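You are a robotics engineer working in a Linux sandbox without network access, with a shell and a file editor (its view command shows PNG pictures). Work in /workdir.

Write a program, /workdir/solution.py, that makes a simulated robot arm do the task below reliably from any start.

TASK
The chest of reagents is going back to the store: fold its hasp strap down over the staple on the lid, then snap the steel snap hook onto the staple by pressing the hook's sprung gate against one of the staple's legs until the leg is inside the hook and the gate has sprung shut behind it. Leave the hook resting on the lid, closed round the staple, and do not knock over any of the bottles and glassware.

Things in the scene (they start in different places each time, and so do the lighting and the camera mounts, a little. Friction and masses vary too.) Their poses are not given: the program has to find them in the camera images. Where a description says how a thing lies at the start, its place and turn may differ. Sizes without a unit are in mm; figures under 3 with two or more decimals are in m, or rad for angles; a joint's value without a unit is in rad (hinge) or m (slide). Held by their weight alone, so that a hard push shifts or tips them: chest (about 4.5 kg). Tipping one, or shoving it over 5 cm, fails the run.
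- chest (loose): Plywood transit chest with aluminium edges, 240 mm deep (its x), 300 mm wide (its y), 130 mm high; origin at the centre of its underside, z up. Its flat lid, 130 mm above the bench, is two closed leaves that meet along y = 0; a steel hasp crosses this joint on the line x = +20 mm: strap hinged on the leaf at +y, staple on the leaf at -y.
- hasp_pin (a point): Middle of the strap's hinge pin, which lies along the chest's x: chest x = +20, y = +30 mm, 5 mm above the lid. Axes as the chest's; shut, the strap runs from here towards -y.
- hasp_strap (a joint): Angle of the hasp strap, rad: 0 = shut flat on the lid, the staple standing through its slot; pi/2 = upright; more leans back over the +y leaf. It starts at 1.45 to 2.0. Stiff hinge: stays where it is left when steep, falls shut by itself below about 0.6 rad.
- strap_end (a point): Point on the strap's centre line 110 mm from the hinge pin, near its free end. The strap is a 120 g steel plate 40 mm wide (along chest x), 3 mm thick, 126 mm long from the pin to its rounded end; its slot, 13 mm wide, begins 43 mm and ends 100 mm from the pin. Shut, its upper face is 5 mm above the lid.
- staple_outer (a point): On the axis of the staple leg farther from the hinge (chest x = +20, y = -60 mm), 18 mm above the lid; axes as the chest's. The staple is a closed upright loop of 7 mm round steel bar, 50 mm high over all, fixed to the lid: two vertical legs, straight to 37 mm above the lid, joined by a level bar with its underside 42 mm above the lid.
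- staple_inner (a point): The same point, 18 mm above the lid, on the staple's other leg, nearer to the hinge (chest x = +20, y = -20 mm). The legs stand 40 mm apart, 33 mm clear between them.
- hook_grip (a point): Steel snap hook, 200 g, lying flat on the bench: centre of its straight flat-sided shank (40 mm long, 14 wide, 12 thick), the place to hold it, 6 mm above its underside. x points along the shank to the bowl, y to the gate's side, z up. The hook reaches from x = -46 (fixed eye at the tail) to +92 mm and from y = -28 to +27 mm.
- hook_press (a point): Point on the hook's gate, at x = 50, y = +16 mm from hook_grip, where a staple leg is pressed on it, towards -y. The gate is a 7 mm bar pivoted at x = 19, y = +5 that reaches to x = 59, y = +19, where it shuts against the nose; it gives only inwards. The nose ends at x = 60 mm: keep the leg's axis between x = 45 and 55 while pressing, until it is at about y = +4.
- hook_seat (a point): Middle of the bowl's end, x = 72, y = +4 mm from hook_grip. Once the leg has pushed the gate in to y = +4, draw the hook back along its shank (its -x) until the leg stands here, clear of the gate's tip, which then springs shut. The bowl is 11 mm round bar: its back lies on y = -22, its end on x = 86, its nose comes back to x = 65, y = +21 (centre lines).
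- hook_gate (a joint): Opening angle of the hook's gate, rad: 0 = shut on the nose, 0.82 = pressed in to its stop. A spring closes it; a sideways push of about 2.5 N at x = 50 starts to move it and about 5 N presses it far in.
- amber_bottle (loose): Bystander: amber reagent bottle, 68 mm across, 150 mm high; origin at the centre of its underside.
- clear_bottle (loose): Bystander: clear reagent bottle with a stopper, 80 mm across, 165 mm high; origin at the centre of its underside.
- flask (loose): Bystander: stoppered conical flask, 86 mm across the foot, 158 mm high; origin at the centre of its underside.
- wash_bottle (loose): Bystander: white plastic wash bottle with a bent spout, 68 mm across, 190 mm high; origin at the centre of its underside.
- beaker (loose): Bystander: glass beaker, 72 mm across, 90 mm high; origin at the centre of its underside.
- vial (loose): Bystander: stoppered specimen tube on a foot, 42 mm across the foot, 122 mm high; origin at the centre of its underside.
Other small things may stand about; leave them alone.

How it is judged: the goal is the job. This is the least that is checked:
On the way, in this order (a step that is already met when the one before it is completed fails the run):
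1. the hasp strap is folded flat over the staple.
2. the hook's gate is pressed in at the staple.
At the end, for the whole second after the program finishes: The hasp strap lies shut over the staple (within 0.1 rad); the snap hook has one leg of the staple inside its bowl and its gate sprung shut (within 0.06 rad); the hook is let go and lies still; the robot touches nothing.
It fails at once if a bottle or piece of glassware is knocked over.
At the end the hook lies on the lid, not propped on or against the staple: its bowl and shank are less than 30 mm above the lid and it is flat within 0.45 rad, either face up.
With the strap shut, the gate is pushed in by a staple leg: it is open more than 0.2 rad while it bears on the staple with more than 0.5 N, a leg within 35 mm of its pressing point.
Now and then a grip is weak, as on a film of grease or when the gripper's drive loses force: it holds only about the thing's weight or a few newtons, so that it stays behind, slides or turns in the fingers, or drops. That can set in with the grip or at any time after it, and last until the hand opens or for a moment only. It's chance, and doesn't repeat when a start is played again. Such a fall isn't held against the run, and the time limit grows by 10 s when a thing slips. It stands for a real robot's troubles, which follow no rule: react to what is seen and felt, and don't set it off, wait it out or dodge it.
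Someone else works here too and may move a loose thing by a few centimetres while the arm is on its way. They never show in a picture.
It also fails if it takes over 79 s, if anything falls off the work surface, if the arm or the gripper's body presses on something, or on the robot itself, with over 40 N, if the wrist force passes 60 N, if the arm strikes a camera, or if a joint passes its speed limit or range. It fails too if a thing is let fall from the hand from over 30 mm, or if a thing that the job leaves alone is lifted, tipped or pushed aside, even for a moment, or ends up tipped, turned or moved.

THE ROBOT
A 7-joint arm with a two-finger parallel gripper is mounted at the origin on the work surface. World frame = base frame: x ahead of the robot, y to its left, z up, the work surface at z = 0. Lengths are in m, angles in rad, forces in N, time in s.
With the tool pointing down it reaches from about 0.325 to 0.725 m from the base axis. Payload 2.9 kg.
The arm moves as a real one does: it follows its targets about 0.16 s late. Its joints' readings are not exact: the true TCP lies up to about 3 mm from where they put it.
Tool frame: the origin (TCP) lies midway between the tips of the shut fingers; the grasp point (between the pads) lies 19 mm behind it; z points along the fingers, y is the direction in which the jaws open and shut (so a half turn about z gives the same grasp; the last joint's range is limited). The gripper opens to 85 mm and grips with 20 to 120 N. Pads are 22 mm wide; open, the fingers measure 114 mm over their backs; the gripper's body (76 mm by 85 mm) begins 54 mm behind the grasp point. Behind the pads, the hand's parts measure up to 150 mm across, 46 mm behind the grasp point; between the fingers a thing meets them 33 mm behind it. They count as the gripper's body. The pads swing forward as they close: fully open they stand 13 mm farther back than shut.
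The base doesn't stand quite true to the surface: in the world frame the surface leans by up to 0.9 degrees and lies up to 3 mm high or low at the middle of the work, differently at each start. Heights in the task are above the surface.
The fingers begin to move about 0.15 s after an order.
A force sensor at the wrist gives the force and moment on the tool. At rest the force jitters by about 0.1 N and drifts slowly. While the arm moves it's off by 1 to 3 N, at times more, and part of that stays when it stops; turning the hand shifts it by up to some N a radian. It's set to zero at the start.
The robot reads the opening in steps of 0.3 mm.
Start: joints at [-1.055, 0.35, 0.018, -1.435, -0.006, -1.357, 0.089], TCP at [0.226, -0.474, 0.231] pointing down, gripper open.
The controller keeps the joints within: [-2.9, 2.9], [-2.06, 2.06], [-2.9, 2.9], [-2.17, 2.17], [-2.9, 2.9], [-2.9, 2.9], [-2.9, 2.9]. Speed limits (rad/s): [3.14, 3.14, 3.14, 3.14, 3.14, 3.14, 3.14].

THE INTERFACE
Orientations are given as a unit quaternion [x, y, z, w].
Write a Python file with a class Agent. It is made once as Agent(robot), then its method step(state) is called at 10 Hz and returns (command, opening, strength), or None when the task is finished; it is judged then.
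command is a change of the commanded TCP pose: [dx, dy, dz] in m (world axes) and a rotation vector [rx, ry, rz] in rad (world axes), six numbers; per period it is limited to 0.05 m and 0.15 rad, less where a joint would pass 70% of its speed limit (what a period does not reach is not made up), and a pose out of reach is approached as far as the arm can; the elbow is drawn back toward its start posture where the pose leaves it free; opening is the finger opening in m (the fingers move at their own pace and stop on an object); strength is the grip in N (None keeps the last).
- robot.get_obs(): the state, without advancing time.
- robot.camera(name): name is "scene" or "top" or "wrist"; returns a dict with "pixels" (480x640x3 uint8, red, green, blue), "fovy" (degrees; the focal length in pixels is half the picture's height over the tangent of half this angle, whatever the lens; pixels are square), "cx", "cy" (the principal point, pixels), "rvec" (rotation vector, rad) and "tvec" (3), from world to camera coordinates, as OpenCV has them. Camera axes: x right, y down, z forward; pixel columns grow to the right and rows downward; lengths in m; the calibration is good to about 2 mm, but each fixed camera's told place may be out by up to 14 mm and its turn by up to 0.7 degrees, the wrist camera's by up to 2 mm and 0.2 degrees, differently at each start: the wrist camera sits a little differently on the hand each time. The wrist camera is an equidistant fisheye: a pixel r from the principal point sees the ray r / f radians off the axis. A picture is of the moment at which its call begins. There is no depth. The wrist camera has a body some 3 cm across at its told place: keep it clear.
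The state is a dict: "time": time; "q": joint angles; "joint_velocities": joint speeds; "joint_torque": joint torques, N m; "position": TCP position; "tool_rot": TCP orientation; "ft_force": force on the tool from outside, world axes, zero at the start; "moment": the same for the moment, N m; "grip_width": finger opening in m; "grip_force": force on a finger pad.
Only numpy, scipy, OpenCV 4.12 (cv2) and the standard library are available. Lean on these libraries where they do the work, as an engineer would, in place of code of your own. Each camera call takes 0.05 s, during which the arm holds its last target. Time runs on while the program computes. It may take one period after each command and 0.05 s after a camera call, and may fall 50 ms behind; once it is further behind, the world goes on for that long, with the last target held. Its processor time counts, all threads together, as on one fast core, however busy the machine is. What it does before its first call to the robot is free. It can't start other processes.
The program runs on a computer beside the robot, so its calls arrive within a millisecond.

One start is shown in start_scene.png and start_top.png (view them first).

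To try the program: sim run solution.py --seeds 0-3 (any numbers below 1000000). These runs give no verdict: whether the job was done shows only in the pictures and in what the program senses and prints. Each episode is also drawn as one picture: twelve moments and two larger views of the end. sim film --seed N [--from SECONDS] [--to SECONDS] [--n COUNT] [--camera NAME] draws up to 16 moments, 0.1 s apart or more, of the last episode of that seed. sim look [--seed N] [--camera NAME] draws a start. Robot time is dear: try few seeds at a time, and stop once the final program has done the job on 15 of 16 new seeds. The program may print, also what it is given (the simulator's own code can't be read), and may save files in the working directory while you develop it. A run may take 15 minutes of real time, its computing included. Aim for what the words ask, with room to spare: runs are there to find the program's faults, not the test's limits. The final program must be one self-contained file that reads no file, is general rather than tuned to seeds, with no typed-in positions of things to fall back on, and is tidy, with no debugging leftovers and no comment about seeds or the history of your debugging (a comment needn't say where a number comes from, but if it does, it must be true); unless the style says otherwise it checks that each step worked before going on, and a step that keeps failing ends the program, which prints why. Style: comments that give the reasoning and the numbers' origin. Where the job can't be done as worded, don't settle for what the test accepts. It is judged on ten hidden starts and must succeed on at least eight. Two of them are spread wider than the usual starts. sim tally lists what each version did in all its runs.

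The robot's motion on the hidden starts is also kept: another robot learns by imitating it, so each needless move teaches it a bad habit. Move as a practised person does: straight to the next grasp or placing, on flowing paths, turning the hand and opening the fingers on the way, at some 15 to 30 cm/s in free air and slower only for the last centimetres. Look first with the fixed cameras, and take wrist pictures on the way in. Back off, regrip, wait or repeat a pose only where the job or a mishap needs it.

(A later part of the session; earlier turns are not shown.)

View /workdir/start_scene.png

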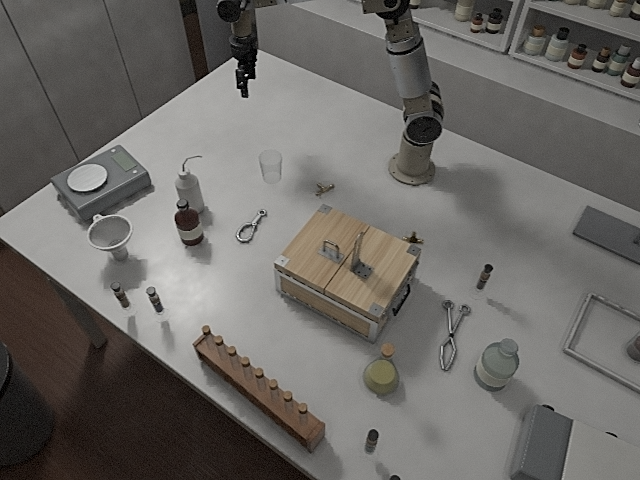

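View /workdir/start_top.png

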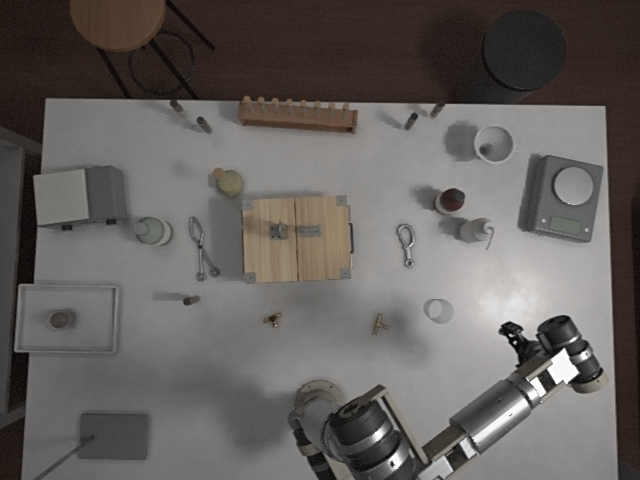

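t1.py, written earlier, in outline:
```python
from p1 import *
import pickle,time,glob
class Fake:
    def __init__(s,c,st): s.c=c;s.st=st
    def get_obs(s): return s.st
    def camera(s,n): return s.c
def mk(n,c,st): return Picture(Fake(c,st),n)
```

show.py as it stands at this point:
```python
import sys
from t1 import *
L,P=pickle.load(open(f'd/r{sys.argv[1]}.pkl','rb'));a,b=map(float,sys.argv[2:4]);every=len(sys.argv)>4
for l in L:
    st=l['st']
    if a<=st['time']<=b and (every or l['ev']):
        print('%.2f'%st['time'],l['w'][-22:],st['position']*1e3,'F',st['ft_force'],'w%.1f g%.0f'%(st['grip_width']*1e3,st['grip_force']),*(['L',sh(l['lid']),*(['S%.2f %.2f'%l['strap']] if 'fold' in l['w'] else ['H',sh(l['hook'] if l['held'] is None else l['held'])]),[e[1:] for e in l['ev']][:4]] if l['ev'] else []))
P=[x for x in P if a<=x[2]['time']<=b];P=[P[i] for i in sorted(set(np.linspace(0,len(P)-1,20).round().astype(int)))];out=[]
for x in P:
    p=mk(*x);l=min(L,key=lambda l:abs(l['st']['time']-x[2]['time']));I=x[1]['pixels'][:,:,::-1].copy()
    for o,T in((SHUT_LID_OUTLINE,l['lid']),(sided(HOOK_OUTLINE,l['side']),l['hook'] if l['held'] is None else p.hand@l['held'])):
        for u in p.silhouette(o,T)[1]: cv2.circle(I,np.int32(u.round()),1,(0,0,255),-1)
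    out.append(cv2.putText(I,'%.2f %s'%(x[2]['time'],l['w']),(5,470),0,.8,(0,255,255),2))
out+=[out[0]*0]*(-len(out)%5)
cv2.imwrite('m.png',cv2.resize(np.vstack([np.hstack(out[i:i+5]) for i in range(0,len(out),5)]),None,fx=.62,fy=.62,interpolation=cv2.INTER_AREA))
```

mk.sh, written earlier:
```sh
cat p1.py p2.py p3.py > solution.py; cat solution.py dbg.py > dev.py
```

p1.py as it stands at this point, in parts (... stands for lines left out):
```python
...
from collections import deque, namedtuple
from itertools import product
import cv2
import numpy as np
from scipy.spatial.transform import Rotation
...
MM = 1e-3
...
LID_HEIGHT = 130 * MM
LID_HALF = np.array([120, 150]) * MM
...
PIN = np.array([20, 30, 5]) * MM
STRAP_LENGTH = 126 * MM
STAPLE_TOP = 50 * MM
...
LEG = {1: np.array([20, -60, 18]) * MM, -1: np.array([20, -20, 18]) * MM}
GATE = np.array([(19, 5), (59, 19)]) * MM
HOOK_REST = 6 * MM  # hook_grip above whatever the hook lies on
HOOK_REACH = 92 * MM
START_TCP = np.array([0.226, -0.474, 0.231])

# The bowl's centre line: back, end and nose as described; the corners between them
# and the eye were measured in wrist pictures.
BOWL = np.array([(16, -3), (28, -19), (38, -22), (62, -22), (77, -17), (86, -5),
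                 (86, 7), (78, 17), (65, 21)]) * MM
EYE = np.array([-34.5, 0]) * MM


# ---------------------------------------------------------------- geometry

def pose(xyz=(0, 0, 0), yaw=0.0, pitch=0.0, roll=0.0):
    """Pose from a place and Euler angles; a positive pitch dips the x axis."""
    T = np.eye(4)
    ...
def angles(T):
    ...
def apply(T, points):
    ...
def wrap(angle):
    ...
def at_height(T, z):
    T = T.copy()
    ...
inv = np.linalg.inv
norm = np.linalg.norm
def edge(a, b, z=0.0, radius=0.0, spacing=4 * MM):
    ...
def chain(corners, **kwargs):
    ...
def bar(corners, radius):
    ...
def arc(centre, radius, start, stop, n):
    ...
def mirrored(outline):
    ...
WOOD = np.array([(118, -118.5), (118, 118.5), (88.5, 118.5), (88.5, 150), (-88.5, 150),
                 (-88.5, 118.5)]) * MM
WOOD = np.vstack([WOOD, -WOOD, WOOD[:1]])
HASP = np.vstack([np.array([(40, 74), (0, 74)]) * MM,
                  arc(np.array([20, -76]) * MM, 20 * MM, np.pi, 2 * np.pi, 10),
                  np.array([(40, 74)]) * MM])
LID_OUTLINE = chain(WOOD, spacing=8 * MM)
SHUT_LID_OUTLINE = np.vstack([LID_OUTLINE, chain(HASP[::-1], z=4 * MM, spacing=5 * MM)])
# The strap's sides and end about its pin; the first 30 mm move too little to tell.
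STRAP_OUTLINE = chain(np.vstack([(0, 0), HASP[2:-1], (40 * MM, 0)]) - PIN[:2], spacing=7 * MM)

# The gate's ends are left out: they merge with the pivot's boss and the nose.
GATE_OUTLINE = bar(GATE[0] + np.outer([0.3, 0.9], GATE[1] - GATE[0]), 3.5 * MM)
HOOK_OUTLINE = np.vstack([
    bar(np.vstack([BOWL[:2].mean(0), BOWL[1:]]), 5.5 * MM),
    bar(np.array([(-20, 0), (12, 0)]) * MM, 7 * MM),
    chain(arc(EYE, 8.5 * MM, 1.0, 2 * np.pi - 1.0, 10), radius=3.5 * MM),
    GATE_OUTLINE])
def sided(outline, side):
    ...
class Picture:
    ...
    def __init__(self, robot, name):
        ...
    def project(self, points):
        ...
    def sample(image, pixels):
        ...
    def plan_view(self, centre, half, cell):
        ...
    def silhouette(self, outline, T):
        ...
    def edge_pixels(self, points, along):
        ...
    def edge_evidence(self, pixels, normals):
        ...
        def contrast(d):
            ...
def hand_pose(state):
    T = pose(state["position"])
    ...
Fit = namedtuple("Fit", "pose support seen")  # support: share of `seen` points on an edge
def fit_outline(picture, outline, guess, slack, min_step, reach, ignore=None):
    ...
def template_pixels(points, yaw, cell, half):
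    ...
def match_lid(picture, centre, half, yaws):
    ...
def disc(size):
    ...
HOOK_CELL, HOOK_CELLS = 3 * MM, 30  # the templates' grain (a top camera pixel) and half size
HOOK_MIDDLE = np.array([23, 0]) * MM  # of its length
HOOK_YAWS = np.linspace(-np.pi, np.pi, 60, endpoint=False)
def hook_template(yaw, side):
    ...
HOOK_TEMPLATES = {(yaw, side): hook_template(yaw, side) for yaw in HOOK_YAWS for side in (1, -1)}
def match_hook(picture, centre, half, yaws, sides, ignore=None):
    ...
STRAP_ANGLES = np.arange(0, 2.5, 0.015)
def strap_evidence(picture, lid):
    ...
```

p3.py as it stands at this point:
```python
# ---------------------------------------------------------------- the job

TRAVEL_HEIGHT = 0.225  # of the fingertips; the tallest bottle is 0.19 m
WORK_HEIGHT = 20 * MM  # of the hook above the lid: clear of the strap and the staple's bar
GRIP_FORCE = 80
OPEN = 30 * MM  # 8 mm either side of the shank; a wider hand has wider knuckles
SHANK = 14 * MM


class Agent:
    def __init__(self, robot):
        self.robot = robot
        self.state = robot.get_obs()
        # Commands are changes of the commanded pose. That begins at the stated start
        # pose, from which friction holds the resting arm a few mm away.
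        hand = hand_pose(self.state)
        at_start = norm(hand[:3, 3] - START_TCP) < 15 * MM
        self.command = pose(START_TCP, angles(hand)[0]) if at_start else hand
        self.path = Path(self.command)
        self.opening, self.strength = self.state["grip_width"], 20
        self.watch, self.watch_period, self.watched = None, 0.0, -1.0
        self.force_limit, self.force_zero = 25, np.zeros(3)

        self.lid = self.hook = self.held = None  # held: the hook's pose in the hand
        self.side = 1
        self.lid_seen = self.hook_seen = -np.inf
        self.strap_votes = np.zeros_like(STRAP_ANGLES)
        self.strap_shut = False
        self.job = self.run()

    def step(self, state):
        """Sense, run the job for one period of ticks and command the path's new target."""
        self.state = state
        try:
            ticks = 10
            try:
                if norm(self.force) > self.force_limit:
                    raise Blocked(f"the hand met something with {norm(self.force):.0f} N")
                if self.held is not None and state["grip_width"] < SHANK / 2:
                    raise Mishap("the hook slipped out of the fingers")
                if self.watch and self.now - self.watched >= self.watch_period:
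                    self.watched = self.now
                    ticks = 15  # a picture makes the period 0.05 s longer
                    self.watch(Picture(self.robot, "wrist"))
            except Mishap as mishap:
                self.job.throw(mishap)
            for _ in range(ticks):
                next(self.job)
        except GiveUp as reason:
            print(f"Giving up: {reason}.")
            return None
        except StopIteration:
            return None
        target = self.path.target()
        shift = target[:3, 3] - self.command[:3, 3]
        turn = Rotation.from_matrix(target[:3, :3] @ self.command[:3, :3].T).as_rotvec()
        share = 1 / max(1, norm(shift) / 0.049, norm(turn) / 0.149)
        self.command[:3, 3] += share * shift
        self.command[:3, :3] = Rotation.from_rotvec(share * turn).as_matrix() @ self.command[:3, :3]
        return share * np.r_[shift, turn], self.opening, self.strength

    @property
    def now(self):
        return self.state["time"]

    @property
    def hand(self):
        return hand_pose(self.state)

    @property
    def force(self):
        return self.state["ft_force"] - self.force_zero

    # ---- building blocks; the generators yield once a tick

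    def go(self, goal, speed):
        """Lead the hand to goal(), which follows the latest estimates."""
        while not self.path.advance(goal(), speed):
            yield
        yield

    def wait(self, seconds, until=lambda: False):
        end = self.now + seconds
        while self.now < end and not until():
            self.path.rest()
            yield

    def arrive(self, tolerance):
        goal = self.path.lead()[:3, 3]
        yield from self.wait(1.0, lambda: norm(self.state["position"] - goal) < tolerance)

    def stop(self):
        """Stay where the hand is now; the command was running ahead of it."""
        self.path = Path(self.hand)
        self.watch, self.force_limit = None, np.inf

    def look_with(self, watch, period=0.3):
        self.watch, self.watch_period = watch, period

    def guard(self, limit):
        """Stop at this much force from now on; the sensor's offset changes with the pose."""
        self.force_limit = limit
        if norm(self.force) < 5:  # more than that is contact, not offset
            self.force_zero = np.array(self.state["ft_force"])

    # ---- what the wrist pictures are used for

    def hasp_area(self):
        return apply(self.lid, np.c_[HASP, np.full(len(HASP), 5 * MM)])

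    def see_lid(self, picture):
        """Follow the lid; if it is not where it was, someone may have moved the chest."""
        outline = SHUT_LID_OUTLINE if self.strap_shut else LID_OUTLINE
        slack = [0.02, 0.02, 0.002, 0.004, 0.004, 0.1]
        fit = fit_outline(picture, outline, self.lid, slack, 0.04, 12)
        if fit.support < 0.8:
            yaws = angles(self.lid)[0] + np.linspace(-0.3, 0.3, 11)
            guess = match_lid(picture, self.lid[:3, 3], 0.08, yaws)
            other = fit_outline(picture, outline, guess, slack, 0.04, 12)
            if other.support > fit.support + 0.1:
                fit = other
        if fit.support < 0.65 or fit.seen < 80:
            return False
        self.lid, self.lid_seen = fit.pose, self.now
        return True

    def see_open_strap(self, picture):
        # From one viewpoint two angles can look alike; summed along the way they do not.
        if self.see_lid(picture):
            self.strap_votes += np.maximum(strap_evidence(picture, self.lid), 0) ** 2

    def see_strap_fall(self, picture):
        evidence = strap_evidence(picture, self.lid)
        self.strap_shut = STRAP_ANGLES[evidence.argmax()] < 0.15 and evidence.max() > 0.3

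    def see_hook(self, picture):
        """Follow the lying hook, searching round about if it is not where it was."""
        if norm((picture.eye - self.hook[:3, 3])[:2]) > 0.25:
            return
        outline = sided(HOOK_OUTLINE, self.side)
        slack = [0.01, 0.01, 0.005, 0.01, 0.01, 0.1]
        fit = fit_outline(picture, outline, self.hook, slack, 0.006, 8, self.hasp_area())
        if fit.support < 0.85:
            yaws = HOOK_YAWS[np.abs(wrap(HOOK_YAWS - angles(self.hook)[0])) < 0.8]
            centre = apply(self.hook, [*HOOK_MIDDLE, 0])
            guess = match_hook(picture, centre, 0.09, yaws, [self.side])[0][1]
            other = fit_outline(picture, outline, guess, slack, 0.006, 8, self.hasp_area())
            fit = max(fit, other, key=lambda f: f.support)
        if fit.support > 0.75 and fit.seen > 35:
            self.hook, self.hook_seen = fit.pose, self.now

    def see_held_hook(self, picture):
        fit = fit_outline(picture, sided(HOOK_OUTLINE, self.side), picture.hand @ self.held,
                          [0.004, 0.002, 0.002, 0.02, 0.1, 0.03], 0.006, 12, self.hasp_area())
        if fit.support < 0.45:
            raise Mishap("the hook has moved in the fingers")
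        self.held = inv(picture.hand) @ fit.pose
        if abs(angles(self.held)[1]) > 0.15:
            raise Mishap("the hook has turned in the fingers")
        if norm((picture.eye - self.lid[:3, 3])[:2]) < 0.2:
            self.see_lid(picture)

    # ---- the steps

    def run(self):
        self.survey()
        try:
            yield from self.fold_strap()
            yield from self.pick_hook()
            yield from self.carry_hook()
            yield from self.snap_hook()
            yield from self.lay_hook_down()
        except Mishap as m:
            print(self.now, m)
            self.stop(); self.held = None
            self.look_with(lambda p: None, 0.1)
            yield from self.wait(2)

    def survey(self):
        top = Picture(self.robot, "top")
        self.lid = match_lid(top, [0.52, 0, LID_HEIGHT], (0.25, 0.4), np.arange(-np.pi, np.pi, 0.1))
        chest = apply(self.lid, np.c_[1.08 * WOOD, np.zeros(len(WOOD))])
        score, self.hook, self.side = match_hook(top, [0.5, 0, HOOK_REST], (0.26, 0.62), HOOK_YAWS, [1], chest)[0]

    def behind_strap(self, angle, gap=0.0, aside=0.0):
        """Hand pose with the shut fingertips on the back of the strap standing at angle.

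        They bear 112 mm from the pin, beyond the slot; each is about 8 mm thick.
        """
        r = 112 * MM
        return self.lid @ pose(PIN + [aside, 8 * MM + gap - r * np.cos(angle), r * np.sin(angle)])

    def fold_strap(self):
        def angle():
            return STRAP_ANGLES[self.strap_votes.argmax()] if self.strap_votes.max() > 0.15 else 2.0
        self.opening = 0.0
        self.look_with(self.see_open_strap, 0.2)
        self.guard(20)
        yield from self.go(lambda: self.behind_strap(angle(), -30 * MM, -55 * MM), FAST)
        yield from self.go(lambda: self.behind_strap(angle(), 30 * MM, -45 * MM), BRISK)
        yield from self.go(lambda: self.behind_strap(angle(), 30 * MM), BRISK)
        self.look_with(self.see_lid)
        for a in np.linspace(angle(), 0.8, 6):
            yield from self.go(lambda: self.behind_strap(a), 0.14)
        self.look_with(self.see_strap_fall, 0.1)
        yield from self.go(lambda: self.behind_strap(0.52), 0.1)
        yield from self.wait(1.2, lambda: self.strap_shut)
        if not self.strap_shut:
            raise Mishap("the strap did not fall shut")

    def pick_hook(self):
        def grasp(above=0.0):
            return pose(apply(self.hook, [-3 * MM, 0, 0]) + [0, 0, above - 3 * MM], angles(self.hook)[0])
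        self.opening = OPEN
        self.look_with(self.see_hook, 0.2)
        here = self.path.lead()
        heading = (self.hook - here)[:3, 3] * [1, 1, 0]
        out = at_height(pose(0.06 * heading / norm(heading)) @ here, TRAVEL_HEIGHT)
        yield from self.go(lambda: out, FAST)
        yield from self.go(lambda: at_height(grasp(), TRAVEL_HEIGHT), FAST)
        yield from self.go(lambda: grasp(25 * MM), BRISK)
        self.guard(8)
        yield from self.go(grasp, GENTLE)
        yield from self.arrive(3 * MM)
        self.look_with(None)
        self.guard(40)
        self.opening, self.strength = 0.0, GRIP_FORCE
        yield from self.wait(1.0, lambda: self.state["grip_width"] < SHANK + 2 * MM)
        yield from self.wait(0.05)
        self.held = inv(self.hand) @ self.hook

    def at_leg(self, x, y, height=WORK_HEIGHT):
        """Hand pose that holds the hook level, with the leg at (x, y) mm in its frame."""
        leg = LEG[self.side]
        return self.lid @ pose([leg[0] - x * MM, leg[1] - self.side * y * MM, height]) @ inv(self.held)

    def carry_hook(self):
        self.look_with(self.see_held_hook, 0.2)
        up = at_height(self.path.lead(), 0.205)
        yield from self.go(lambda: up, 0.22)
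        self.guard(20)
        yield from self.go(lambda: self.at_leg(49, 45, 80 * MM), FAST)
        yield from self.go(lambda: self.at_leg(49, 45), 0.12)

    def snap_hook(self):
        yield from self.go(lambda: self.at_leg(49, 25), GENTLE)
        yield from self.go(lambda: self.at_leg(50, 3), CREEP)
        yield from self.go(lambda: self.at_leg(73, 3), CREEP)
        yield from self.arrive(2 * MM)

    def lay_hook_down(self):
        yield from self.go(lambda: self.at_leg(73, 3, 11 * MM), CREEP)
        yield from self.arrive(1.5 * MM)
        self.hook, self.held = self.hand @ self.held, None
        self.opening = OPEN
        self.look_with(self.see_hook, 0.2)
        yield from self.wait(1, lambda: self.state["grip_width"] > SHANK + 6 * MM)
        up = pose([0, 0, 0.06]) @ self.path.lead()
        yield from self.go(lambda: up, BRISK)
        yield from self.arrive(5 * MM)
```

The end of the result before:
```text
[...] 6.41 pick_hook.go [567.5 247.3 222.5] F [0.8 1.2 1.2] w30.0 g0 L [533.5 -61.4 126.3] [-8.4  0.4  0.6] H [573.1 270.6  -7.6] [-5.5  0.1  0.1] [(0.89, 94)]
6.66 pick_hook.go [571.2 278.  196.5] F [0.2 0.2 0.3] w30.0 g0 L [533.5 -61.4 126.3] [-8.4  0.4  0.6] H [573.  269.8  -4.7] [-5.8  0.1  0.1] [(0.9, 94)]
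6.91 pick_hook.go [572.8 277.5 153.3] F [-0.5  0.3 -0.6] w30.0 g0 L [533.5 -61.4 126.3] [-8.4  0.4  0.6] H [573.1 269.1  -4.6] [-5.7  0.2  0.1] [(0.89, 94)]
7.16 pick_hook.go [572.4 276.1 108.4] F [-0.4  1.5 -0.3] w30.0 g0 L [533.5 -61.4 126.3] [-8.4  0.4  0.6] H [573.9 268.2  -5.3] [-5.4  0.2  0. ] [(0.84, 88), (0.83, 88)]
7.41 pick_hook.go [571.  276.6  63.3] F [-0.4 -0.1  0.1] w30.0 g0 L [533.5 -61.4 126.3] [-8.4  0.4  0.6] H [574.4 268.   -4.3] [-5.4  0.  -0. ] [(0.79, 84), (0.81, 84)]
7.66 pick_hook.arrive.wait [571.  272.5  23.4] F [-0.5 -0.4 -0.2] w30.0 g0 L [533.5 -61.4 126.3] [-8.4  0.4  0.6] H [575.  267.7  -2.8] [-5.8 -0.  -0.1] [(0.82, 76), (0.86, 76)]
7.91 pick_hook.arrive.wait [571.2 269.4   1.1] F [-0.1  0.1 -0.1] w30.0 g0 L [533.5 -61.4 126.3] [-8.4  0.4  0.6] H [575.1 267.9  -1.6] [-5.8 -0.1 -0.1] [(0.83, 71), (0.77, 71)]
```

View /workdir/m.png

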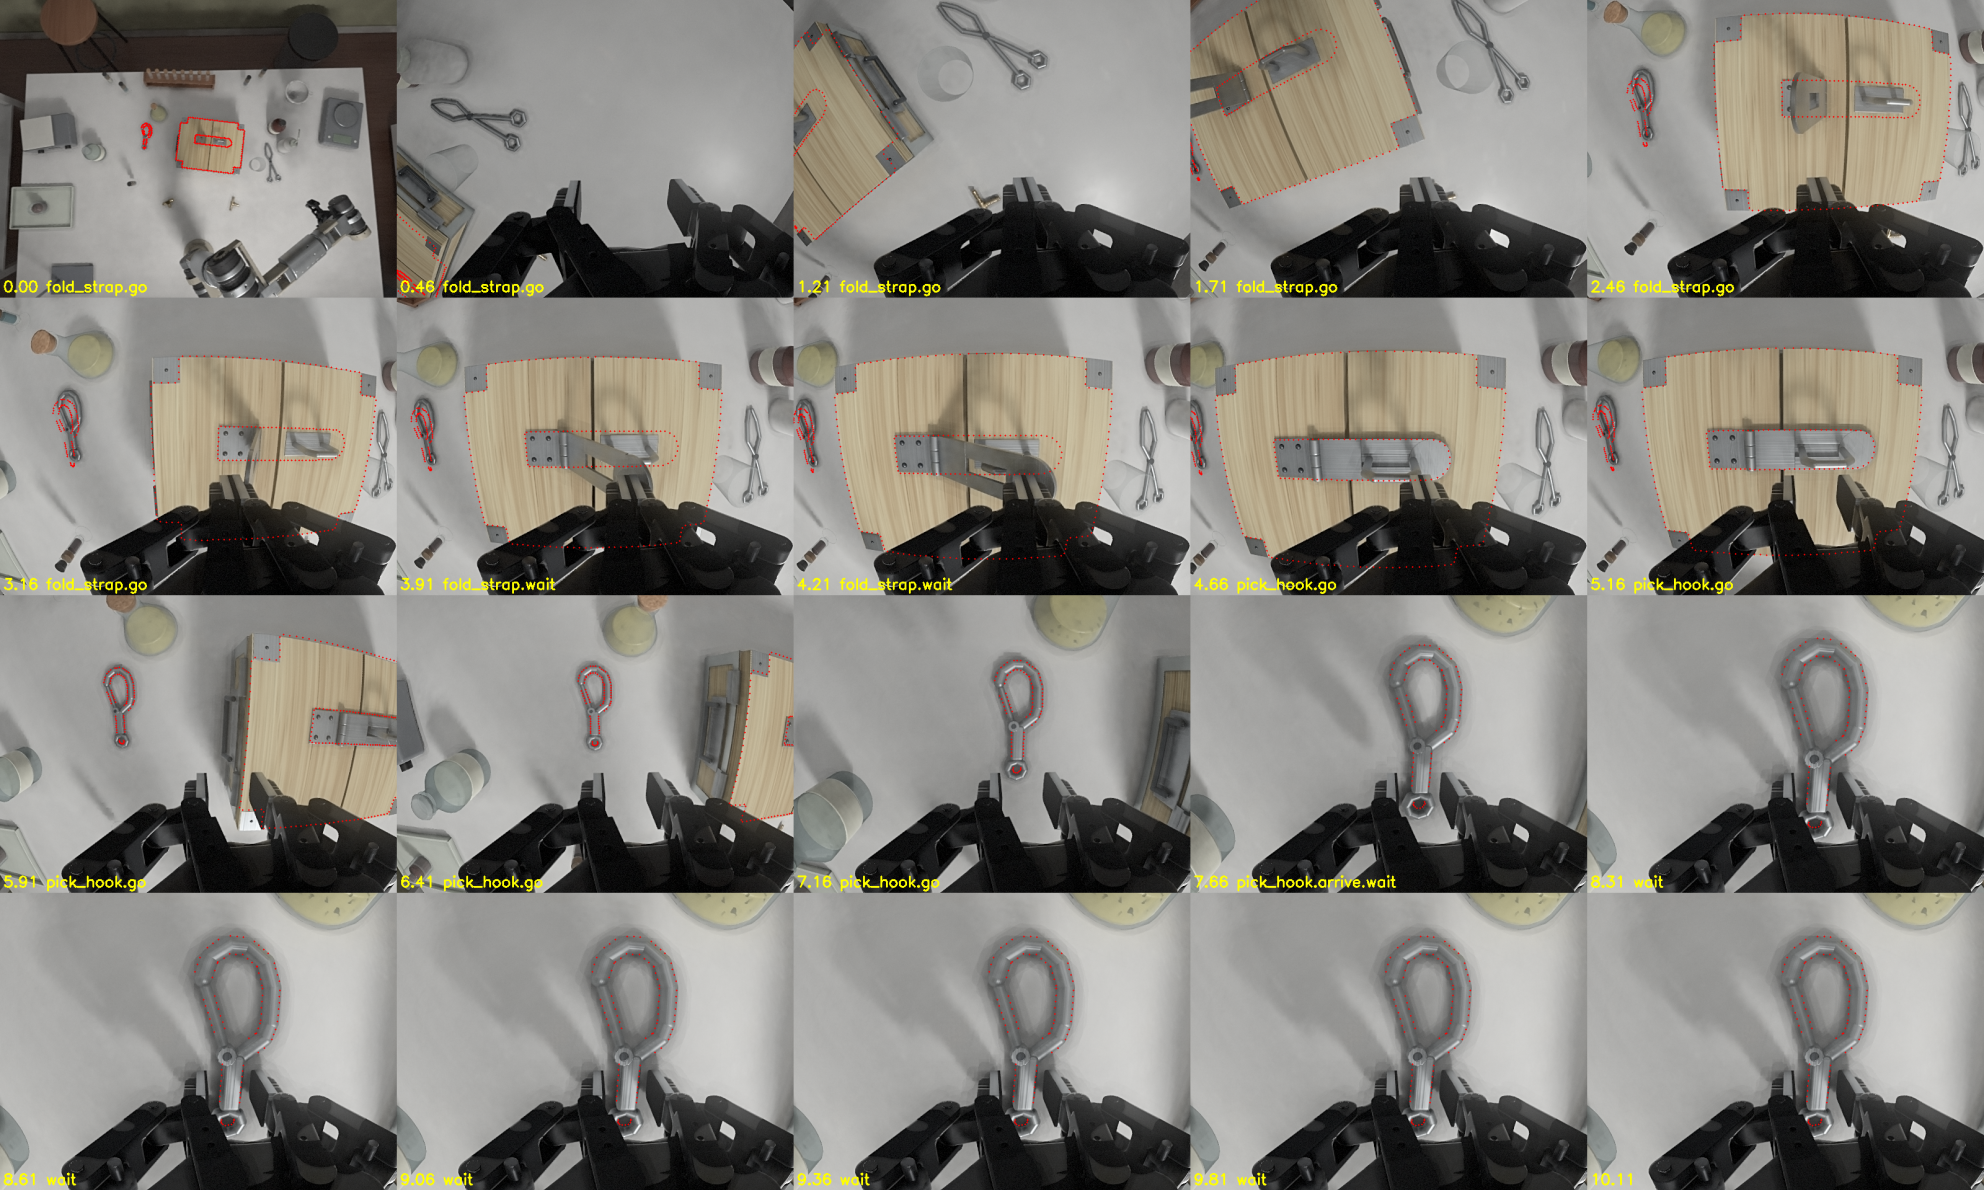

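```bash
cd /workdir; cat > ba2.py <<'E'
from t1 import *
out=[]
for f,z,t0 in(('r31457',3.0,(7.4,7.6,9.0)),('ex',9.5,(22.8,))):
  L,P=pickle.load(open(f'd/{f}.pkl','rb'))
  for t in t0:
    x=min(P,key=lambda x:abs(x[2]['time']-t));p=mk(*x)
    g=pose([.575,.268,z/1e3],-.1) if f!='ex' else pose([.504,.3975,z/1e3],.255)
    T=fit_outline(p,HOOK_OUTLINE,g,[.01,.01,1e-5,1e-4,1e-4,.1],.006,8).pose
    X,Y=np.meshgrid(np.arange(100,-50,-1/7),np.arange(35,-35,-1/7),indexing='ij');u=p.project(apply(T,np.stack([X,Y,0*X],-1)/1e3))
    w=p.sample(p.warmth,u);I=cv2.cvtColor(np.clip(170+(w-np.median(w))*3000,0,255).astype('u1'),8)
    pts=apply(inv(T),p.silhouette(HOOK_OUTLINE,T)[0])*1e3
    for q in pts: cv2.circle(I,(int((35-q[1])*7),int((100-q[0])*7)),2,(0,0,255),-1)
    out.append(I)
cv2.imwrite('m2.png',np.hstack(out))
E
python3 ba2.py; python3 show.py 31457 7.8 8.6 1|cut -c1-100;python3 show.py 6883 0 6|cut -c1-170; python3 show.py 9407 2 6 1|cut -c1-170
```

View /workdir/m2.png

View /workdir/m.png

```text
7.81 pick_hook.arrive.wait [571.1 270.1   8.6] F [0.  0.6 0.7] w30.0 g0
7.91 pick_hook.arrive.wait [571.2 269.4   1.1] F [-0.1  0.1 -0.1] w30.0 g0 L [533.5 -61.4 126.3] [-8
8.06 wait [571.5 268.9  -3.6] F [-3.3  0.6 14.5] w30.0 g7
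8.16 wait [571.5 268.9  -3.6] F [-2.2  0.5 14. ] w30.0 g7
8.31 wait [571.5 268.9  -3.6] F [ 0.1  0.9 12.2] w30.0 g6
8.46 wait [571.5 268.9  -3.6] F [ 0.2  0.8 12.3] w30.0 g6
0.21 fold_strap.go [ 230.2 -472.6  231.1] F [ 0.2  0.2 -0. ] w85.5 g0 L [498.   8. 130.] [-8.1  0.   0. ] S0.00 0.00 [(0.75, 4), (0.75, 12)]
0.46 fold_strap.go [ 227.3 -465.5  233.5] F [-0.8 -2.6 -0.5] w59.1 g0 L [498.   8. 130.] [-8.1  0.   0. ] S0.00 0.00 [(0.5, 8), (0.91, 11)]
0.71 fold_strap.go [ 251.8 -415.7  234.4] F [-0.1  0.1 -0.4] w20.2 g0 L [498.   8. 130.] [-8.1  0.   0. ] S0.00 0.00 [(0.68, 41), (0.73, 44)]
0.96 fold_strap.go [ 277.6 -354.8  235.5] F [-1.4 -1.  -0.4] w0.0 g0 L [498.   8. 130.] [-8.1  0.   0. ] S0.00 0.00 [(0.86, 66)]
1.21 fold_strap.go [ 311.5 -289.2  236.3] F [ 0.1 -0.3 -0.7] w0.0 g0 L [498.   8. 130.] [-8.1  0.   0. ] S0.00 0.00 [(0.72, 76), (0.7, 77)]
1.46 fold_strap.go [ 340.7 -226.2  237.1] F [ 1.1 -0.4 -0.3] w0.0 g0 L [500.7   5.7 128.5] [-10.9  -0.    0.1] S0.22 0.05 [(0.76, 88), (0.76, 88)]
1.71 fold_strap.go [ 369.8 -164.5  237.9] F [ 1.6 -0.9  0.3] w0.0 g0 L [502.   13.3 128.1] [-11.3   0.1   0.4] S0.82 0.26 [(0.82, 102)]
1.96 fold_strap.go [397.5 -98.9 236.4] F [-1.9 -0.5  0.5] w0.0 g0 L [489.6  41.5 126.6] [-11.3   0.    0.2] S0.82 0.26 [(0.08, 106), (0.89, 117)]
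2.21 fold_strap.go [435.8 -56.8 225.5] F [ 0.3 -0.  -0.7] w0.0 g0 L [488.6  41.8 126.5] [-11.3  -0.    0.2] S0.82 0.26 [(0.85, 110)]
2.46 fold_strap.go [455.4 -22.1 217.2] F [-0.1 -0.8  0.3] w0.0 g0 L [487.9  41.7 125.6] [-11.2  -0.    0.3] S1.24 0.32 [(0.86, 106)]
2.71 fold_strap.go [466.3  26.3 217.1] F [ 0.3  0.7 -1. ] w0.0 g0 L [487.1  41.4 124.5] [-11.2  -0.    0.5] S1.67 0.35 [(0.93, 101)]
2.96 fold_strap.go [489.8  47.8 225.8] F [ 0.5 -0.1 -0.7] w0.0 g0 L [486.5  41.3 124.2] [-11.2  -0.1   0.6] S1.68 0.41 [(0.98, 96)]
3.31 fold_strap.go [516.8  92.3 239.7] F [ 0.8 -0.5 -0.1] w-0.0 g0 L [485.7  41.5 123.9] [-11.2  -0.1   0.7] S1.68 0.41 [(1.0, 89)]
3.66 fold_strap.go [514.6  75.4 240.4] F [-0.1 -0.1 -0.2] w0.0 g0 L [485.9  41.3 123.8] [-11.1  -0.2   0.7] S1.68 0.41 [(1.0, 89)]
2.12 fold_strap.go [460.3 -84.5 231.8] F [ 0.2  2.7 -0.2] w0.0 g0
2.22 fold_strap.go [479.  -72.9 225.6] F [ 0.1  0.4 -0.7] w0.0 g0 L [557.9   4.7 127. ] [-11.4   0.4   0.7] S0.81 0.31 [(0.91, 107)]
2.37 fold_strap.go [502.1 -55.8 218.2] F [-0.3  0.4  0. ] w0.0 g0
2.47 fold_strap.go [514.2 -44.1 215.9] F [ 0.3 -0.5 -0.7] w0.0 g0 L [557.    5.  126.5] [-11.6   0.3   0.7] S1.80 0.55 [(0.88, 112)]
2.62 fold_strap.go [525.6 -21.3 214.8] F [-0.5 -0.   0.2] w0.0 g0
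2.72 fold_strap.go [536.5  -4.2 215. ] F [-0.1  0.6 -0.8] w0.0 g0 L [556.3   5.  126. ] [-11.4   0.2   0.8] S1.80 0.70 [(0.93, 100)]
2.87 fold_strap.go [551.5   8.8 217. ] F [-0.7  0.5 -0.3] w0.0 g0
2.97 fold_strap.go [560.1  14.6 220.9] F [ 0.4 -3.8  0.3] w0.0 g0 L [555.9   4.7 126. ] [-11.4   0.2   0.9] S1.81 0.82 [(1.0, 94)]
3.12 fold_strap.go [571.7  41.5 227. ] F [ 0.3 -1.5 -0.6] w-0.0 g0
3.22 fold_strap.go [578.4  58.6 231.9] F [-0.1 -1.3 -0.4] w-0.0 g0
3.32 fold_strap.go [584.9  73.6 236.2] F [ 0.3 -0.   0.2] w-0.0 g0 L [554.9   5.5 125.5] [-11.5   0.1   1. ] S1.81 0.82 [(0.98, 90)]
3.47 fold_strap.go [590.   85.7 240. ] F [-0.2  4.3 -0.2] w0.0 g0
3.57 fold_strap.go [590.1  75.1 239.7] F [ 0.1  0.8 -0.4] w0.0 g0
3.67 fold_strap.go [588.7  59.7 240.3] F [-0.1 -0.8  0.4] w0.0 g0 L [554.8   4.1 125.4] [-11.4   0.1   1. ] S1.81 0.82 [(0.98, 88)]
3.82 fold_strap.go [583.8  35.9 241.4] F [-0.1  0.2  0.6] w0.0 g0
3.92 fold_strap.go [580.5  22.8 240.8] F [-0.1  0.3  0.5] w0.0 g0
4.02 fold_strap.go [577.5  11.  238.8] F [ 0.1  0.  -0.4] w0.0 g0 L [555.5   3.9 125.7] [-11.3   0.1   1.1] S1.81 0.82 [(1.0, 91)]
4.17 fold_strap.go [574.   -4.4 233.9] F [-1.2  0.2  0.6] w0.0 g0
4.32 fold_strap.go [570.9 -16.9 225.5] F [ 0.2 -0.   0.5] w0.0 g0
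4.47 fold_strap.wait [568.9 -27.6 215.9] F [-0.2  1.3  0.6] w0.0 g0
4.62 fold_strap.wait [566.4 -44.  206.4] F [ 0.  -0.8  1.2] w0.0 g0
4.77 fold_strap.wait [564.2 -55.6 194.5] F [ 0.3  0.  -0.2] w0.0 g0
4.92 fold_strap.wait [562.8 -62.2 188.1] F [-0.2 -0.8 -0.3] w0.0 g0
5.07 fold_strap.wait [563.  -61.5 186.2] F [-0.2 -0.4 -0.3] w0.0 g0
5.22 fold_strap.wait [563.3 -57.3 185.5] F [-0.2 -0.4 -0.3] w0.0 g0
5.37 fold_strap.wait [563.1 -55.2 185. ] F [-0.3  0.2 -0.2] w0.0 g0
5.52 fold_strap.wait [562.4 -57.5 184.5] F [-0.5 -0.   0.2] w0.0 g0
5.67 fold_strap.wait [561.9 -58.5 184.1] F [-0.1 -0.2 -0. ] w0.0 g0
5.82 wait [562.1 -59.  184.4] F [-0.1 -0.1  0.1] w0.0 g0
5.97 wait [562.6 -59.1 184.9] F [-0.2 -0.   0.3] w0.0 g0
```

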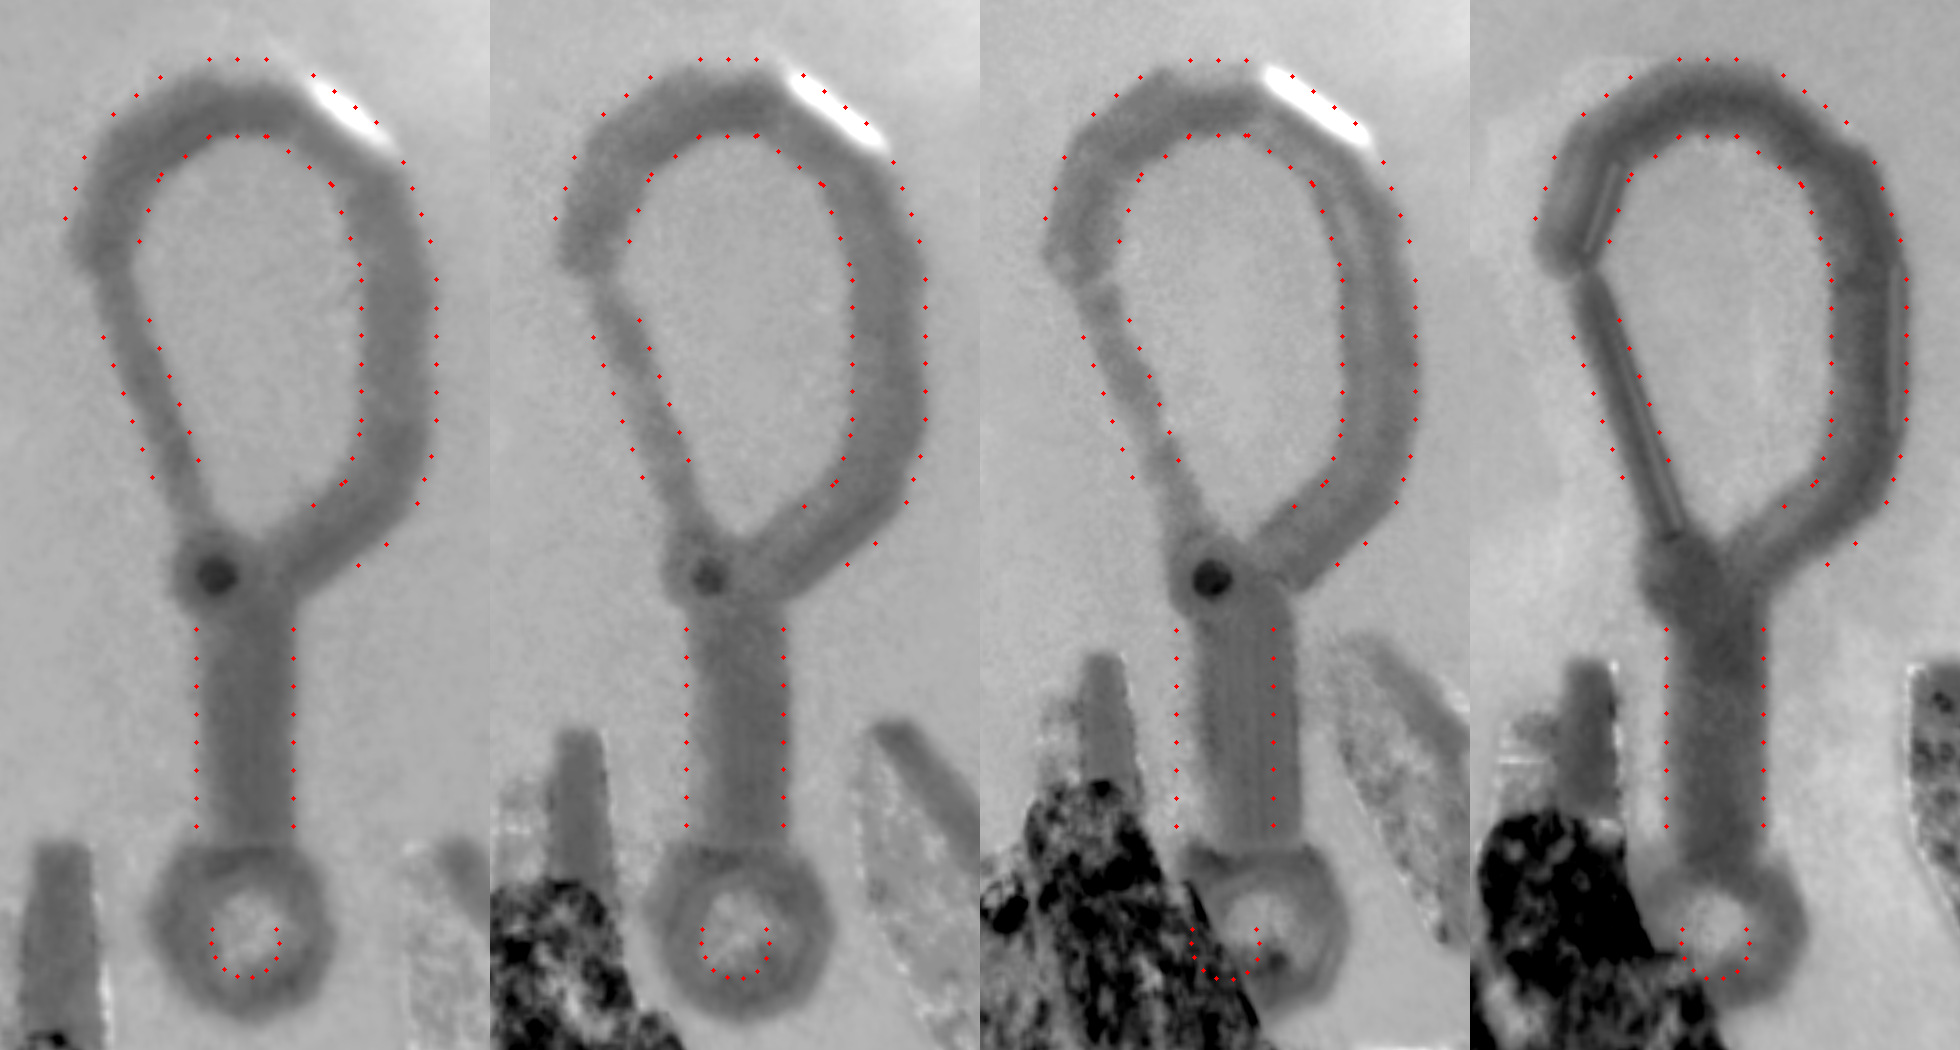

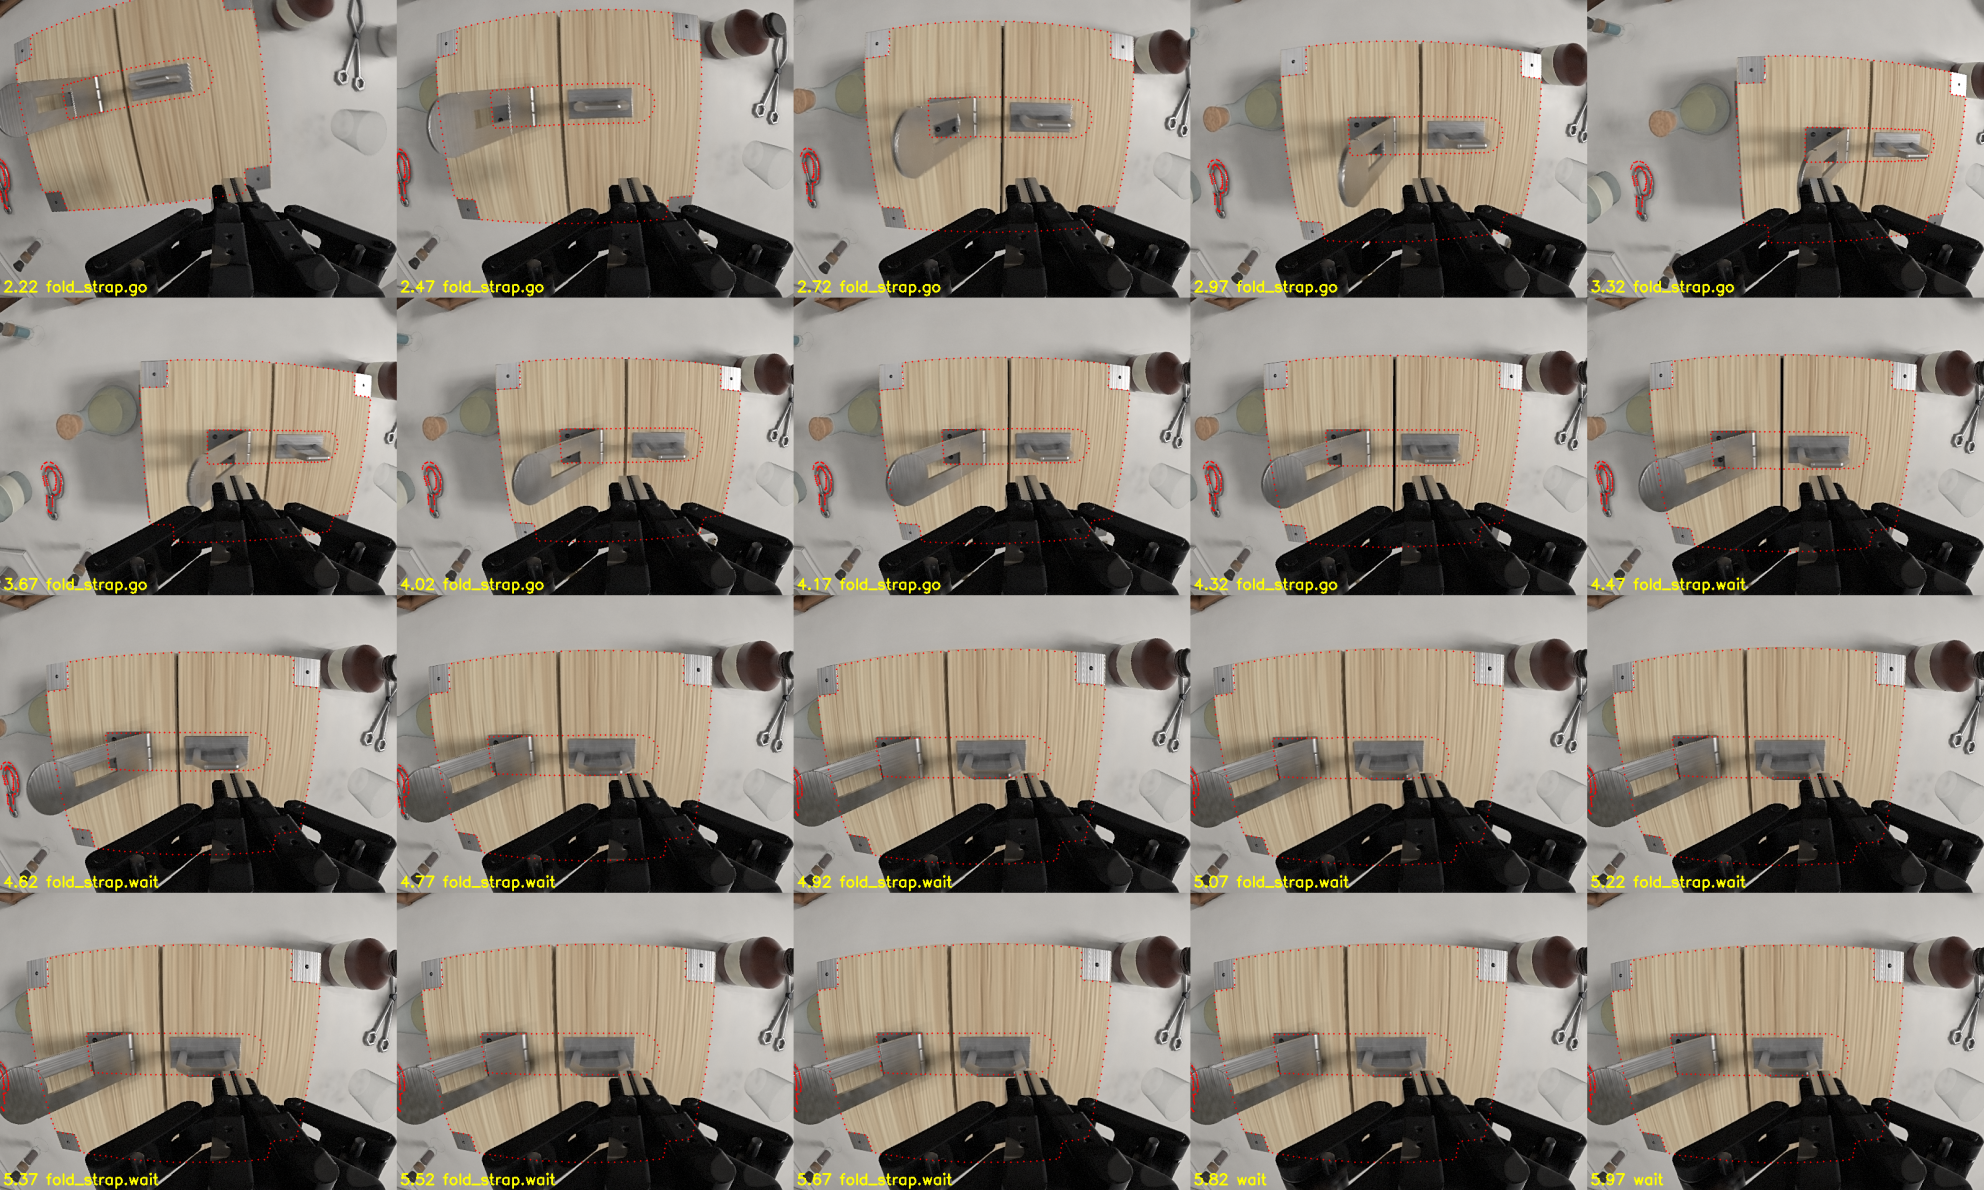

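```bash
cd /workdir; python3 - <<'E'
s=open('p1.py').read()
a=s.index("# The gate's ends");b=s.index("def sided")
s=s[:a]+'''# A bar's rim mirrors its surroundings, so in colour it looks about 0.7 mm thinner in
# radius. The gate's ends are left out: they merge with the pivot's boss and the nose.
GATE_OUTLINE = bar(GATE[0] + np.outer([0.3, 0.9], GATE[1] - GATE[0]), 2.8 * MM)
HOOK_OUTLINE = np.vstack([
    bar(np.vstack([BOWL[:2].mean(0), BOWL[1:]]), 4.8 * MM),
    bar(np.array([(-18, 0), (10, 0)]) * MM, 7 * MM),
    chain(arc(EYE, 9 * MM, 2 * np.pi - 1.0, 1.0, 12), radius=3.5 * MM),
    GATE_OUTLINE])


'''+s[b:]
s=s.replace("[-34.5, 0]","[-33, 0]").replace("(28, -19), (38, -22), (62, -22), (77, -17), (86, -5),\n                 (86, 7), (78, 17)","(28, -18), (38, -22), (62, -22), (76, -17), (85.5, -5),\n                 (85.5, 7), (77.5, 17)").replace("EYE, 8.5","EYE, 9")
open('p1.py','w').write(s)
s=open('p3.py').read()
s=s.replace('''            return STRAP_ANGLES[self.strap_votes.argmax()] if self.strap_votes.max() > 0.15 else 2.0
''','''            votes = self.strap_votes * (STRAP_ANGLES > 1.3)
            return STRAP_ANGLES[votes.argmax()] if votes.max() > 0.15 else 2.0
''').replace("self.behind_strap(angle(), -30 * MM, -55 * MM)","self.behind_strap(np.pi / 2, -20 * MM, -60 * MM)").replace("r = 112 * MM","r = 115 * MM")
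s=s.replace("        if self.see_lid(picture):\n","        if self.see_lid(picture) and norm((picture.eye - self.lid[:3, 3])[:2]) < 0.16:\n")
s=s.replace("above - 3 * MM","above - 1.5 * MM")
open('p3.py','w').write(s)
E
cat > t4.py <<'E'
from t1 import *
for f,g,t0,t1 in(('r31457',pose([.575,.27,.003],-.1),6,8.1),('ex',pose([.504,.3975,.008],.255),18.2,30)):
  for x in pickle.load(open(f'd/{f}.pkl','rb'))[1]:
    if t0<x[2]['time']<t1:
        p=mk(*x);r=fit_outline(p,HOOK_OUTLINE,g,[.01,.01,.03,.003,.003,.1],.006,8);print('%.3f'%p.eye[2],sh(r.pose),round(r.support,2),r.seen)
E
python3 t4.py; sh mk.sh; sim run dev.py --seeds 1-4
```

```text
0.369 [574.  271.2  -0. ] [-6.2  0.   0. ] 0.95 94
0.365 [573.4 270.7  -0.4] [-5.7  0.   0. ] 0.94 94
0.339 [573.3 270.2   1.5] [-5.8  0.  -0. ] 0.96 94
0.296 [573.4 269.5   0.5] [-5.6  0.   0. ] 0.96 94
0.251 [574.1 268.8  -0.8] [-5.6  0.   0. ] 0.93 86
0.206 [574.2 268.   -2.3] [-5.5  0.  -0. ] 0.9 82
0.166 [574.8 268.2  -0. ] [-5.8  0.   0. ] 0.82 74
0.143 [574.9 267.8   0.4] [-5.3  0.   0. ] 0.73 70
0.376 [503.5 401.6   7.9] [13.8  0.   0. ] 1.0 94
0.371 [502.7 400.    7.6] [14.  0.  0.] 0.97 94
0.369 [502.7 399.5   6.1] [14.4 -0.  -0. ] 0.99 94
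0.369 [502.6 399.9   8. ] [14.1 -0.  -0. ] 1.0 94
0.258 [503.6 398.7   8.6] [14.4 -0.  -0. ] 0.98 82
0.173 [504.3 398.1   8.7] [14.6 -0.   0. ] 0.93 70
seed 1: ran (16.95 s)
  peaks (forces smoothed over 0.04 s; joint_speed as a share of its limit): {'wrist_N': 8.69, 'joint_speed': 0.43}
  printed:
    log 31457 cpu max 0.04 
seed 2: ran (18.3 s, 0.05 s of it while the program computed)
  peaks (forces smoothed over 0.04 s; joint_speed as a share of its limit): {'wrist_N': 11.04, 'joint_speed': 0.4}; upsets: ['chest was moved 19 mm at 12.7 s']
  printed:
    log 9407 cpu max 0.04 
seed 3: ran (17.6 s)
  peaks (forces smoothed over 0.04 s; joint_speed as a share of its limit): {'wrist_N': 5.46, 'joint_speed': 0.43}; upsets: ['chest was moved 25 mm at 1.9 s']
  printed:
    log 6883 cpu max 0.03 
seed 4: ran (17.5 s)
  peaks (forces smoothed over 0.04 s; joint_speed as a share of its limit): {'wrist_N': 10.67, 'joint_speed': 0.31}
  printed:
    log 21633 cpu max 0.04 
seed 1 drawn, picture: /workdir/pics/film_14_1.png
seed 2 drawn, picture: /workdir/pics/film_14_2.png
seed 3 drawn, picture: /workdir/pics/film_14_3.png
seed 4 drawn, picture: /workdir/pics/film_14_4.png
4 run
```

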